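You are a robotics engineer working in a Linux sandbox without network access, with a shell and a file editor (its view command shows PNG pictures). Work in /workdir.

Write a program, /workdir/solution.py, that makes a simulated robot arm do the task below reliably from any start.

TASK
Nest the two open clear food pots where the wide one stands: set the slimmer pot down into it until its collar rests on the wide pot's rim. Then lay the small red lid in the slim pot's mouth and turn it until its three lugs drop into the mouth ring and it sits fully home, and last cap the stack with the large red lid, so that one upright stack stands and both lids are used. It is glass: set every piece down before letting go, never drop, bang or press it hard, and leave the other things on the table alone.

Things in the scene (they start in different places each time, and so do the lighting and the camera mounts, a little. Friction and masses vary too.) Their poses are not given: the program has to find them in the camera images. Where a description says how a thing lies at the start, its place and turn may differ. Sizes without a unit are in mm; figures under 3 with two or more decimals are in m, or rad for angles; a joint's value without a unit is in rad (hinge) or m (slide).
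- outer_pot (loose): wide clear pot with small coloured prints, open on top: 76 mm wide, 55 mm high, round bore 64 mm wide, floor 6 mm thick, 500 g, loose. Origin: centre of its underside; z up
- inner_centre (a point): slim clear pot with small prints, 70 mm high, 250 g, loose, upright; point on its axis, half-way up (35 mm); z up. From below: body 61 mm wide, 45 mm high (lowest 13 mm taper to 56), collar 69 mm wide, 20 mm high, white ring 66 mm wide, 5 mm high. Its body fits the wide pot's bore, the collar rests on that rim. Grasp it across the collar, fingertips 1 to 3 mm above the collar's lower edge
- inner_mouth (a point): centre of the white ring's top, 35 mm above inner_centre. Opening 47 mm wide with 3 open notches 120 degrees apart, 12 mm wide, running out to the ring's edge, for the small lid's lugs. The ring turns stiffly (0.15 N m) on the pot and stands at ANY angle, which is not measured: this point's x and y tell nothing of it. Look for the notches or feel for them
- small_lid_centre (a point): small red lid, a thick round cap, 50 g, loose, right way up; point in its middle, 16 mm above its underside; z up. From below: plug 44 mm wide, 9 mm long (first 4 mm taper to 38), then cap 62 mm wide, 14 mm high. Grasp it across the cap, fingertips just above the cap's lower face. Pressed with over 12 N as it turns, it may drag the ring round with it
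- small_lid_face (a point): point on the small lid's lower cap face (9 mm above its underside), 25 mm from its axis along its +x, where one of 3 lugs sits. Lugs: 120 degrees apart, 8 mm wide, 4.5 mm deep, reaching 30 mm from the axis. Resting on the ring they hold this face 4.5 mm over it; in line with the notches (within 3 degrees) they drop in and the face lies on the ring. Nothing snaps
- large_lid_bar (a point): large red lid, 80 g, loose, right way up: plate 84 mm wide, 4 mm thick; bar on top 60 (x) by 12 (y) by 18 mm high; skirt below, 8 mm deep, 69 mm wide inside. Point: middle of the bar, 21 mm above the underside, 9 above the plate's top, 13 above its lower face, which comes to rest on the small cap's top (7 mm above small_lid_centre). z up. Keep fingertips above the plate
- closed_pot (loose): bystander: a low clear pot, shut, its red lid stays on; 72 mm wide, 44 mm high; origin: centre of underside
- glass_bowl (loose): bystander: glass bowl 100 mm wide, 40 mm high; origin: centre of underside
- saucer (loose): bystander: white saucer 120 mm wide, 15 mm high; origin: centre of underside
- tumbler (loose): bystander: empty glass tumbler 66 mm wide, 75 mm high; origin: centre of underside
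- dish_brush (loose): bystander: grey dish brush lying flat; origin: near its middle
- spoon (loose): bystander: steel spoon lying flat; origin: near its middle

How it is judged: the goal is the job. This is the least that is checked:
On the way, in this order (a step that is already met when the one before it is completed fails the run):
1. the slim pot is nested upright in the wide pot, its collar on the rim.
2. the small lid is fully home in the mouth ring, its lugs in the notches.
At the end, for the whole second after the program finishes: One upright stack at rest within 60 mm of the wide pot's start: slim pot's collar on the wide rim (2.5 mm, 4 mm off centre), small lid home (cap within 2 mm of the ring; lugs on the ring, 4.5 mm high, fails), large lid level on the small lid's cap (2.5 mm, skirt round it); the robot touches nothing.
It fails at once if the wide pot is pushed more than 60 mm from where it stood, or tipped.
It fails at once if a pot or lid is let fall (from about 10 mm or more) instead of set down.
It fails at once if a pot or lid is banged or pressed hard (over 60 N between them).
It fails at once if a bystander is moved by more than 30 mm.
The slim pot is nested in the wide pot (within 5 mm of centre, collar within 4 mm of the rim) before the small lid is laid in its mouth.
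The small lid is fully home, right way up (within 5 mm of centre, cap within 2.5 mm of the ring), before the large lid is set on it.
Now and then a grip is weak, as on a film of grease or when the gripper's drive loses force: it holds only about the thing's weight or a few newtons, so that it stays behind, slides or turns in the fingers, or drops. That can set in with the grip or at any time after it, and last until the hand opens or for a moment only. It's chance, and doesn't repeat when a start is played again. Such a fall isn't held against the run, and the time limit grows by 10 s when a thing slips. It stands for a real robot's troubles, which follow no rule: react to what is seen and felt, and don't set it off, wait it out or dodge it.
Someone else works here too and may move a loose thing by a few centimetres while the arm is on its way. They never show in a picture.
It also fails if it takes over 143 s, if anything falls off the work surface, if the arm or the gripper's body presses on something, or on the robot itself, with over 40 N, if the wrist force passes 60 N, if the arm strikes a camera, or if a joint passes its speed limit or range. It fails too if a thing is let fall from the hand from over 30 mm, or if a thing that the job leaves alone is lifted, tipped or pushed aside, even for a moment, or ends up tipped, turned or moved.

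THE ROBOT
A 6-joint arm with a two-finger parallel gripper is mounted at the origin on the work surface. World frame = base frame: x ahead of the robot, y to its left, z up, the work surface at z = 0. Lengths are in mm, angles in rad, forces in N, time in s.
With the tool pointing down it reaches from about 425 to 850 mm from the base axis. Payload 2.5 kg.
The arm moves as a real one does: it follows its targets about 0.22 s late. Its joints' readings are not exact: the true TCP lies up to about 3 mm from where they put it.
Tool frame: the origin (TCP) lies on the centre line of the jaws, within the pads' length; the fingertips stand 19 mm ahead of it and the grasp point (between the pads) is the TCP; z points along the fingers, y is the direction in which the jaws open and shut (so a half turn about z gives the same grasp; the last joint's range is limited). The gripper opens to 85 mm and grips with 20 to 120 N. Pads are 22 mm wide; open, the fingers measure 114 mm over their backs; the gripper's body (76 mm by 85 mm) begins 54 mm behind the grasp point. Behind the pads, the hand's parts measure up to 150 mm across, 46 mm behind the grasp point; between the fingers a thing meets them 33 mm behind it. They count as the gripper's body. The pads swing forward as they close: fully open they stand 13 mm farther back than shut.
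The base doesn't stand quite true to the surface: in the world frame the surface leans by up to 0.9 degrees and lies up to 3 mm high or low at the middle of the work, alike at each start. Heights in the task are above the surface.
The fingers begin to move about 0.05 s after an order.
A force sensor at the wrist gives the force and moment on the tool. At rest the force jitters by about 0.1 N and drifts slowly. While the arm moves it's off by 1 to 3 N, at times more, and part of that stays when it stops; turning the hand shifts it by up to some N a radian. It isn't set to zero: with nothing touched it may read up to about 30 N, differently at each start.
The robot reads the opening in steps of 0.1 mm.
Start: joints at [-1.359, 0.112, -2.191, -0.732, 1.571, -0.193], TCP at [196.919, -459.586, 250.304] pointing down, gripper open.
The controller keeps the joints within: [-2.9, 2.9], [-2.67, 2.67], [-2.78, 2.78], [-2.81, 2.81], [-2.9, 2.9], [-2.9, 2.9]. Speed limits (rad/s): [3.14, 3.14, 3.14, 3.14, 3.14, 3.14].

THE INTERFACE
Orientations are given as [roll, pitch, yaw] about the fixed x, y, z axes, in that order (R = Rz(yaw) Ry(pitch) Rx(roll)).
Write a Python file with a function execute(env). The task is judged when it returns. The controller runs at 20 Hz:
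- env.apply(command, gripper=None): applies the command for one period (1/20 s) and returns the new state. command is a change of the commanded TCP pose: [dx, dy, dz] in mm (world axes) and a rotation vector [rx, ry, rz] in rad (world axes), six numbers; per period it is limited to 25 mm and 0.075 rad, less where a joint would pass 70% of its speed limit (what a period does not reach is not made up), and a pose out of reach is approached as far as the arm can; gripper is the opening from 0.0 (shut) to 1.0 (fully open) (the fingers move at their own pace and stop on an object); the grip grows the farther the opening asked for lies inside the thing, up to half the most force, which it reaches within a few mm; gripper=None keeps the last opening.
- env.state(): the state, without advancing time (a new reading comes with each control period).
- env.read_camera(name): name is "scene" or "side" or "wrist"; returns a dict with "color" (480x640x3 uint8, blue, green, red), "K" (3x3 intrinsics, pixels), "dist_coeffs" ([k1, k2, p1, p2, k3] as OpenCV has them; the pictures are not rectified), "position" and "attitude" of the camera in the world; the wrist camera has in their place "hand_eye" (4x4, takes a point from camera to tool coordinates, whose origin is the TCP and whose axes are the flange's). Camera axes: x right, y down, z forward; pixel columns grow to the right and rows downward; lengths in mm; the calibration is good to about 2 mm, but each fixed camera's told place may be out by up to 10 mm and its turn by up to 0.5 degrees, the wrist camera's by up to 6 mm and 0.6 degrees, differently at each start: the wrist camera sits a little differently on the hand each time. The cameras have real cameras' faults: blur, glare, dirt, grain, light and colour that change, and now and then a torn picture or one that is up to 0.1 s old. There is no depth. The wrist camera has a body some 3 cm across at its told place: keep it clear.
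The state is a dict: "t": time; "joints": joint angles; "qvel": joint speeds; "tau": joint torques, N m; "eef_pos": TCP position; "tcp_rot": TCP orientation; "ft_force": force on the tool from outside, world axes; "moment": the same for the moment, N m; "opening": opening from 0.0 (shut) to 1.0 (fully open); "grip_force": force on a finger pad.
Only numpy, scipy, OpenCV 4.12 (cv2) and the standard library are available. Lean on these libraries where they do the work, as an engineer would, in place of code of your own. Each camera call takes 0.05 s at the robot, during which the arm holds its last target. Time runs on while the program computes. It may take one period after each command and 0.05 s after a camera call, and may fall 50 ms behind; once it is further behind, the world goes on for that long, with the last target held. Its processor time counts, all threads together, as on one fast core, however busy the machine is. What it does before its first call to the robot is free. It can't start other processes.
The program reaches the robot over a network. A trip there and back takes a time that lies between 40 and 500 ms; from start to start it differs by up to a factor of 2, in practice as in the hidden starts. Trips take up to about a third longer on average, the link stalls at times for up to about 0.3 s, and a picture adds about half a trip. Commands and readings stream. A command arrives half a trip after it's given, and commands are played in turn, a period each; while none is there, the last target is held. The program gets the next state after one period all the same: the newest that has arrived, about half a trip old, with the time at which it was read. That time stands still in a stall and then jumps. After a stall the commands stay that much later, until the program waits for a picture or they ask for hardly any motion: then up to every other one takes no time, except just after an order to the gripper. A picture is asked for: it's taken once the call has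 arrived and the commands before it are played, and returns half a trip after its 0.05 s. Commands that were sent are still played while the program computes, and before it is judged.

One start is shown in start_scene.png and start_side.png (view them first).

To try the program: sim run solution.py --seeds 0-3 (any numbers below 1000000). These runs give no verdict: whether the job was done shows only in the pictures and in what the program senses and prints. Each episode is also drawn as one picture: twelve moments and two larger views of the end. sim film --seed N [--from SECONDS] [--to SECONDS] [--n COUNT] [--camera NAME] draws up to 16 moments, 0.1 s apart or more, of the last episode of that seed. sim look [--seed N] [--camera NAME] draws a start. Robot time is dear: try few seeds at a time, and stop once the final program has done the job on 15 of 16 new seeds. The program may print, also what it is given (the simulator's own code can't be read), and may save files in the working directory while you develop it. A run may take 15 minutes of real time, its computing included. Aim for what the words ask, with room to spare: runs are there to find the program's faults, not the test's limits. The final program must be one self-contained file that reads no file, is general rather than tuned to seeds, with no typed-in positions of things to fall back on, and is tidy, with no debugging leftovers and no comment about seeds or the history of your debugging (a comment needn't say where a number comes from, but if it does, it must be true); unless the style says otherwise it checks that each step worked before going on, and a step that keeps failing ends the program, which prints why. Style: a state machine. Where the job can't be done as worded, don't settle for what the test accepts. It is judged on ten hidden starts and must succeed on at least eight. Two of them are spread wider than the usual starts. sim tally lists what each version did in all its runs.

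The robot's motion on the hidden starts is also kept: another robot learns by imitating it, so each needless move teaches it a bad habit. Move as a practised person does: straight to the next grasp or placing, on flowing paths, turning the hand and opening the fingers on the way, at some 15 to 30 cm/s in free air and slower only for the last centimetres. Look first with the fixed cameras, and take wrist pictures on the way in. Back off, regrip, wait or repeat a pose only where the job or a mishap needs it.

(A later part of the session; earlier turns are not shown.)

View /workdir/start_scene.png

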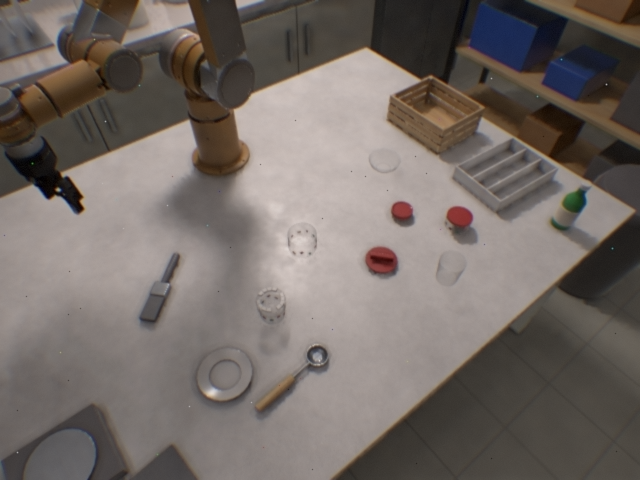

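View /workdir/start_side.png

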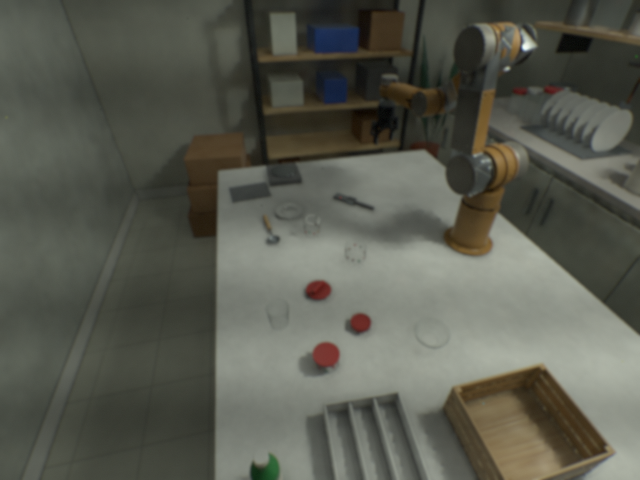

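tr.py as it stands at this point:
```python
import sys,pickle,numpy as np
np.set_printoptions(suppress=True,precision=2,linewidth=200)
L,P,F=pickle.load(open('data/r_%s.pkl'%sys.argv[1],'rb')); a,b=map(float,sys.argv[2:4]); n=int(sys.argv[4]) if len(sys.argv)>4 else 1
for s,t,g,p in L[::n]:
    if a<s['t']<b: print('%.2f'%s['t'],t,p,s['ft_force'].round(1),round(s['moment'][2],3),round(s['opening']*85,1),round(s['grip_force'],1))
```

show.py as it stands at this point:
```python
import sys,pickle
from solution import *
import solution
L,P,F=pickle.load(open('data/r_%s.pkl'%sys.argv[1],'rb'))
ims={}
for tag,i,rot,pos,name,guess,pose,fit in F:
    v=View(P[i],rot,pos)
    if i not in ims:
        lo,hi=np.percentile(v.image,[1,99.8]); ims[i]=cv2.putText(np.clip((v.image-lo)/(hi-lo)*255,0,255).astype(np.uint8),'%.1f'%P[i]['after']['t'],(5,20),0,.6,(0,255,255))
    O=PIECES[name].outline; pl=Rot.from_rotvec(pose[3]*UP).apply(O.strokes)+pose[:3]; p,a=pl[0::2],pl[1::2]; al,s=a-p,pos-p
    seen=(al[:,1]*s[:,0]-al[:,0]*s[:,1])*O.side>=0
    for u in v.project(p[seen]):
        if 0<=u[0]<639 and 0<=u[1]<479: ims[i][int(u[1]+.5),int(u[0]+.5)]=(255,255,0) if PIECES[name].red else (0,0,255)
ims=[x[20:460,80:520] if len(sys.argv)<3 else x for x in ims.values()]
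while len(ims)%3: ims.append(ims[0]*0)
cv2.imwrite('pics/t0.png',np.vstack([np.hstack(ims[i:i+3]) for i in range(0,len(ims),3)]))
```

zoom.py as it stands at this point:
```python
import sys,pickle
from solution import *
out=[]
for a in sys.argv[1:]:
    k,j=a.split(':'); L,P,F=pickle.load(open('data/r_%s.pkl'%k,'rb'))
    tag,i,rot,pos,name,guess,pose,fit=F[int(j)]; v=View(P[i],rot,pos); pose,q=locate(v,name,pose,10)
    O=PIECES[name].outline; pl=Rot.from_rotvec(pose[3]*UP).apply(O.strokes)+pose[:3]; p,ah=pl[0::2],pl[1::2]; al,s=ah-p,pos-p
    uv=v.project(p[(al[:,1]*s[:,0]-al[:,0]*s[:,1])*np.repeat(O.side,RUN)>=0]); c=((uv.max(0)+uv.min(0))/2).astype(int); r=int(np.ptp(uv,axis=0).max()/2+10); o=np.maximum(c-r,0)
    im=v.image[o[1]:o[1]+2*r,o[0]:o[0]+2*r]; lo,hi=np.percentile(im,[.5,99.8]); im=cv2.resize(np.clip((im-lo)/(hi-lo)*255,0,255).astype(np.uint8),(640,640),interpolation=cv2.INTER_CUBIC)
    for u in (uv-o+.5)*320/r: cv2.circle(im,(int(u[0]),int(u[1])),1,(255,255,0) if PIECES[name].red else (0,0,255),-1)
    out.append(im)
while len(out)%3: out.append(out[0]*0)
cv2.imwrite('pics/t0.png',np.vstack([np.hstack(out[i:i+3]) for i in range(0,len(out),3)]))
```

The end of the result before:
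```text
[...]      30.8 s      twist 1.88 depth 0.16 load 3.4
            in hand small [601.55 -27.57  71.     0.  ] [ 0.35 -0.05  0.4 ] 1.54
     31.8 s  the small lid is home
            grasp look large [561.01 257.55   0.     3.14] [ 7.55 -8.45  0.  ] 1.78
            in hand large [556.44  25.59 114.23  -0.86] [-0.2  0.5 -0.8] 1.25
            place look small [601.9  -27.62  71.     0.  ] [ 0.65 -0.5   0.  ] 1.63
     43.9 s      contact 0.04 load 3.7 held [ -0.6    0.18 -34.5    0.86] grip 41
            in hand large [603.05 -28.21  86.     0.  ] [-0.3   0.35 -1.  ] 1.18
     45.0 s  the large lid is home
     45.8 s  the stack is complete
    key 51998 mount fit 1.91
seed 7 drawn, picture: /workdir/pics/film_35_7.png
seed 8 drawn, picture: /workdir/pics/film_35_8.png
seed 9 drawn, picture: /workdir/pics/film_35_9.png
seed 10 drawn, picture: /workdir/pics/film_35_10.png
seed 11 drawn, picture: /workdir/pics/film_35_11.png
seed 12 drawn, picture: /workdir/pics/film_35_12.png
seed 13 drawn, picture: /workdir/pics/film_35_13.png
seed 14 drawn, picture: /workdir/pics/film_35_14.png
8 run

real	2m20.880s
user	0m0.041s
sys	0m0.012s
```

```bash
cd /workdir; python3 tr.py 70152 20.5 27 2; python3 show.py 28336
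```

View /workdir/pics/t0.png

```text
20.52 [447.3   29.69 114.15   1.93] [469.19 -24.85 124.79   1.93] [0.  1.3 7.9] 0.002 60.4 28.2
20.52 [446.92  30.62 111.06   1.93] [467.13 -19.53 124.02   1.93] [-0.1  1.2  7.7] 0.002 60.4 28.2
20.52 [446.92  30.64 108.08   1.93] [467.13 -19.53 124.02   1.93] [-0.1  1.2  7.7] 0.002 60.4 28.2
20.81 [446.92  30.64 105.66   1.93] [455.81   9.56 119.76   1.93] [-0.   2.4  8.3] -0.013 60.4 28.2
20.92 [446.92  30.64 103.9    1.93] [451.99  18.55 117.94   1.93] [0.4 2.2 8.4] 0.006 60.4 28.2
21.02 [446.92  30.64 102.47   1.93] [450.41  22.63 117.31   1.93] [0.2 1.5 9.1] -0.002 60.4 28.2
21.12 [446.92  30.64 101.28   1.93] [449.38  25.68 116.41   1.93] [-0.1  1.4  8.5] 0.004 60.4 28.2
21.22 [446.92  30.64 100.56   1.93] [448.21  28.09 114.28   1.93] [0.8 1.  8.5] -0.0 60.4 28.2
21.32 [446.92  30.64 100.34   1.93] [447.51  29.48 111.45   1.93] [0.3 1.8 8.9] 0.005 60.4 28.2
21.42 [446.92  30.64 100.32   1.93] [447.18  30.11 108.44   1.93] [0.5 1.6 8.2] -0.015 60.4 28.2
21.51 [446.92  30.64 100.32   1.93] [447.05  30.32 106.47   1.93] [0.3 1.1 8.2] 0.005 60.4 28.2
21.62 [446.92  30.64 100.32   1.93] [447.02  30.46 104.45   1.93] [0.  1.4 8.1] -0.008 60.4 28.2
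21.70 [446.92  30.64 100.32   1.93] [447.01  30.53 102.95   1.93] [-0.   1.5  8.5] -0.002 60.4 28.2
21.82 [446.92  30.64 100.32   1.93] [446.99  30.57 101.94   1.93] [0.5 1.7 8.5] 0.004 60.4 28.2
21.92 [446.92  30.64 100.16   1.93] [446.96  30.6  101.     1.93] [-0.1  1.2  9.1] -0.02 60.4 28.2
22.00 [446.92  30.64  99.86   1.93] [447.02  30.62 100.72   1.93] [-0.1  1.5  9.9] -0.013 60.4 28.2
22.10 [446.92  30.64  99.76   1.93] [447.05  30.63 100.64   1.93] [-0.7  1.5 10.4] -0.0 60.4 28.2
22.22 [446.92  30.64  99.68   1.93] [447.06  30.64 100.58   1.93] [-0.7  1.2 10.8] -0.016 60.4 28.2
22.30 [446.92  30.64  99.61   1.93] [447.06  30.65 100.53   1.93] [-0.9  1.4 11.2] 0.004 60.4 28.2
22.40 [446.92  30.64  99.53   1.93] [447.07  30.66 100.47   1.93] [-1.   1.7 11.9] -0.009 60.4 28.3
22.46 [446.92  30.64  99.41   1.92] [447.1   30.67 100.29   1.93] [-1.1  2.  12.4] -0.008 60.4 28.4
22.62 [446.92  30.64  99.38   1.89] [447.12  30.69 100.21   1.93] [-1.5  2.3 13.8] -0.02 60.4 28.5
22.72 [446.92  30.64  99.37   1.83] [447.14  30.71 100.02   1.93] [-1.7  2.2 14.3] -0.008 60.4 28.6
22.78 [446.92  30.64  99.37   1.78] [447.15  30.72  99.94   1.93] [-0.2  1.4 12.2] 0.044 60.4 28.5
22.91 [446.92  30.64  99.35   1.72] [447.25  30.65  99.89   1.93] [-0.1  1.9 13.5] 0.075 60.4 28.5
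23.00 [446.92  30.64  99.32   1.67] [447.29  30.67  99.81   1.92] [ 0.4  2.2 13.2] 0.072 60.4 28.6
23.12 [446.92  30.64  99.29   1.61] [447.36  30.72  99.78   1.9 ] [ 0.9  2.7 13.9] 0.076 60.4 28.6
23.22 [446.92  30.64  99.28   1.56] [447.41  30.79  99.77   1.86] [ 0.9  2.6 13.8] 0.078 60.4 28.6
23.30 [446.92  30.64  99.28   1.5 ] [447.42  30.83  99.77   1.81] [ 0.8  2.7 13.5] 0.074 60.4 28.6
23.41 [446.92  30.64  99.28   1.45] [447.45  30.84  99.78   1.77] [ 0.8  2.5 13.8] 0.076 60.4 28.6
23.52 [446.92  30.64  99.28   1.39] [447.44  30.8   99.76   1.7 ] [ 1.2  2.1 13.2] 0.077 60.4 28.6
23.59 [446.92  30.64  99.28   1.34] [447.44  30.75  99.75   1.67] [ 0.6  2.3 14.5] 0.074 60.4 28.6
23.66 [446.92  30.64  99.28   1.31] [447.44  30.69  99.73   1.63] [ 1.3  1.9 14. ] 0.07 60.4 28.6
23.82 [446.92  30.64  99.28   1.31] [447.47  30.78  99.74   1.55] [ 2.   2.6 14.1] 0.093 60.4 28.6
23.90 [446.92  30.64  99.28   1.31] [447.51  30.85  99.79   1.51] [ 1.3  2.8 14.5] 0.086 60.4 28.7
24.01 [446.92  30.64  98.88   1.31] [447.57  30.9   99.84   1.46] [ 0.9  2.7 14.7] 0.091 60.4 28.7
24.12 [446.92  30.64  98.08   1.31] [447.59  30.94  99.86   1.39] [ 1.2  3.2 15.1] 0.093 60.4 28.7
24.21 [446.92  30.64  97.86   1.31] [447.59  30.94  99.86   1.35] [ 0.5  3.9 14.7] 0.085 60.4 28.7
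24.30 [446.92  30.64  97.86   1.31] [447.6   30.94  99.87   1.33] [ 1.3  3.6 14.9] 0.087 60.4 28.7
24.41 [446.92  30.64  97.86   1.31] [447.59  30.94  99.86   1.32] [ 0.6  3.8 15.2] 0.086 60.4 28.7
24.50 [446.92  30.64  97.78   1.31] [447.65  30.95  99.78   1.32] [-0.1  4.2 17.1] 0.081 60.4 28.9
24.61 [446.92  30.64  97.44   1.31] [447.8   30.96  99.44   1.31] [-0.4  4.5 19. ] 0.067 60.4 29.1
24.72 [446.92  30.64  97.22   1.31] [447.89  30.96  99.22   1.31] [-0.9  4.4 19.7] 0.072 60.4 29.1
24.82 [446.92  30.64  97.11   1.31] [447.94  30.95  99.11   1.31] [-1.2  4.4 20.4] 0.078 60.4 29.2
24.90 [446.92  30.64  97.07   1.31] [447.96  30.94  99.07   1.31] [-1.1  4.3 20.3] 0.072 60.4 29.2
25.01 [446.92  30.64  97.05   1.31] [447.98  30.94  99.05   1.31] [-0.8  4.4 19.6] 0.043 60.4 29.1
25.12 [446.92  30.64  96.8    1.31] [447.98  30.95  98.8    1.31] [-1.5  4.6 20.7] 0.062 60.4 29.4
25.21 [446.92  30.64  96.67   1.31] [448.05  30.93  98.67   1.31] [-1.3  4.5 19.6] 0.044 60.4 29.5
25.32 [446.92  30.64  96.44   1.31] [447.98  30.99  98.44   1.31] [-1.1  4.7 20.7] 0.04 60.4 29.5
25.40 [446.92  30.64  96.39   1.31] [448.01  30.97  98.39   1.31] [-1.4  4.7 20.8] 0.048 60.4 29.6
25.51 [446.92  30.64  96.33   1.31] [448.    30.95  98.33   1.31] [-1.7  5.3 20.6] 0.038 60.4 29.7
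25.62 [446.92  30.64  96.2    1.31] [448.01  30.98  98.2    1.31] [-2.5  4.7 22.1] 0.036 60.4 29.8
25.71 [446.92  30.64  96.16   1.31] [448.08  30.97  98.16   1.31] [-3.   4.9 23.5] 0.035 60.4 29.9
25.82 [446.92  30.64  96.11   1.31] [448.15  30.95  98.11   1.31] [-3.7  4.9 24.5] 0.053 60.4 30.0
25.91 [446.92  30.64  96.07   1.31] [448.19  30.95  98.07   1.31] [-4.3  4.8 25.2] 0.045 60.4 30.1
26.02 [446.92  30.64  96.04   1.31] [448.21  30.99  98.04   1.31] [-4.8  4.6 26.2] 0.054 60.4 30.2
26.06 [446.92  30.64  96.02   1.31] [448.24  30.99  98.01   1.31] [-4.9  4.6 26.5] 0.054 60.4 30.2
26.06 [446.92  30.64  96.02   1.31] [448.24  30.98  98.01   1.31] [-4.9  4.6 26.5] 0.054 60.4 30.2
26.27 [446.92  30.64  96.02   1.31] [448.3   30.97  97.98   1.31] [-5.3  4.5 27.4] 0.051 60.4 30.3
26.96 [446.92  30.64  96.26   1.31] [446.46  30.74  95.69   1.31] [0.4 1.3 9.1] -0.011 78.0 0.0
Traceback (most recent call last):
  File "/workdir/show.py", line 11, in <module>
    seen=(al[:,1]*s[:,0]-al[:,0]*s[:,1])*O.side>=0
         ~~~~~~~~~~~~~~~~~~~~~~~~~~~~~~~^~~~~~~
ValueError: operands could not be broadcast together with shapes (390,) (78,)
```

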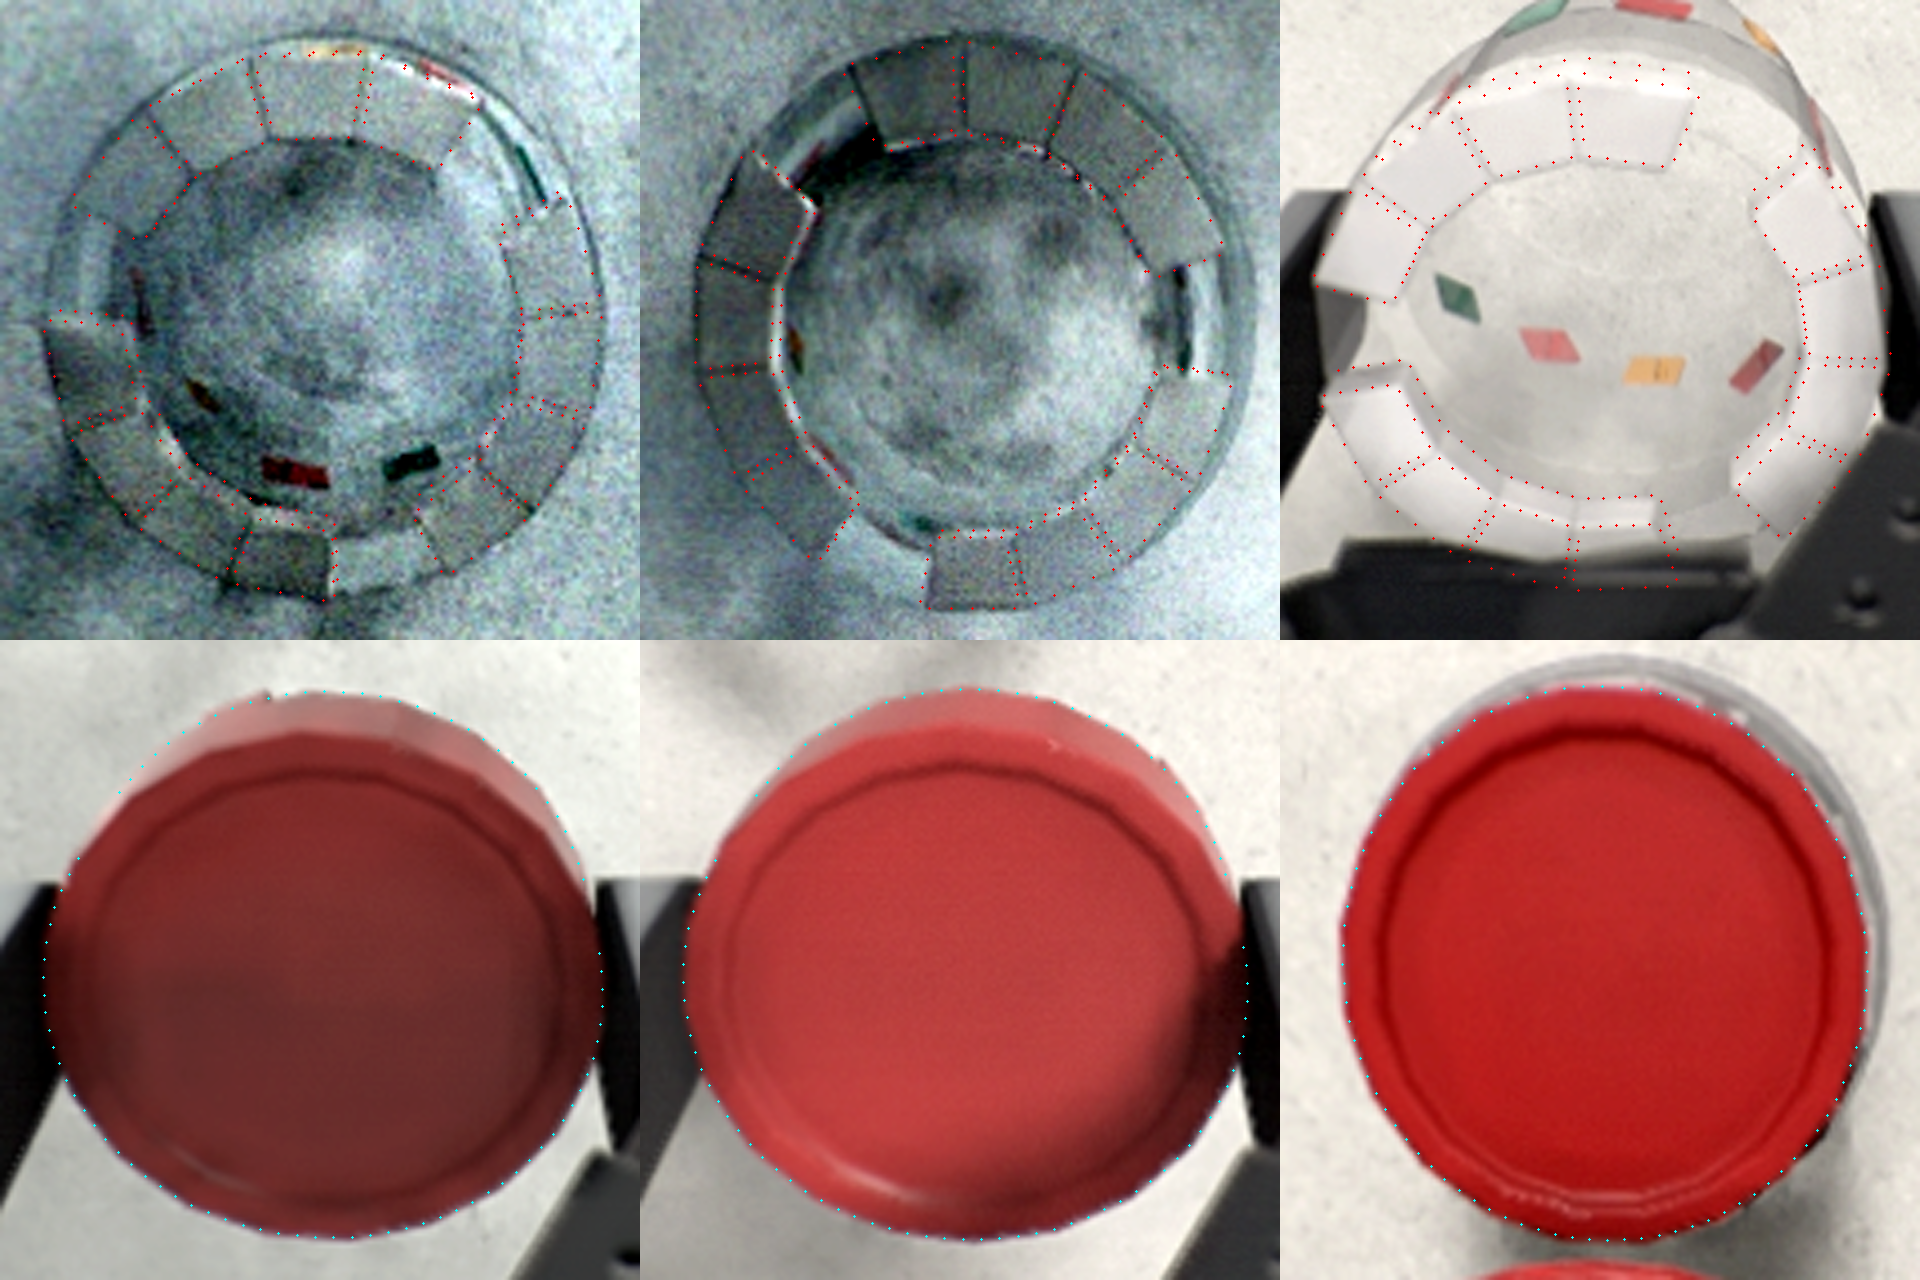

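```bash
cd /workdir; sed -i 's/\*O.side>=0/*np.repeat(O.side,RUN)>=0/' show.py; python3 zoom.py 28336:0 28336:1 28336:2 39527:2 70152:7 27720:6
```

View /workdir/pics/t0.png

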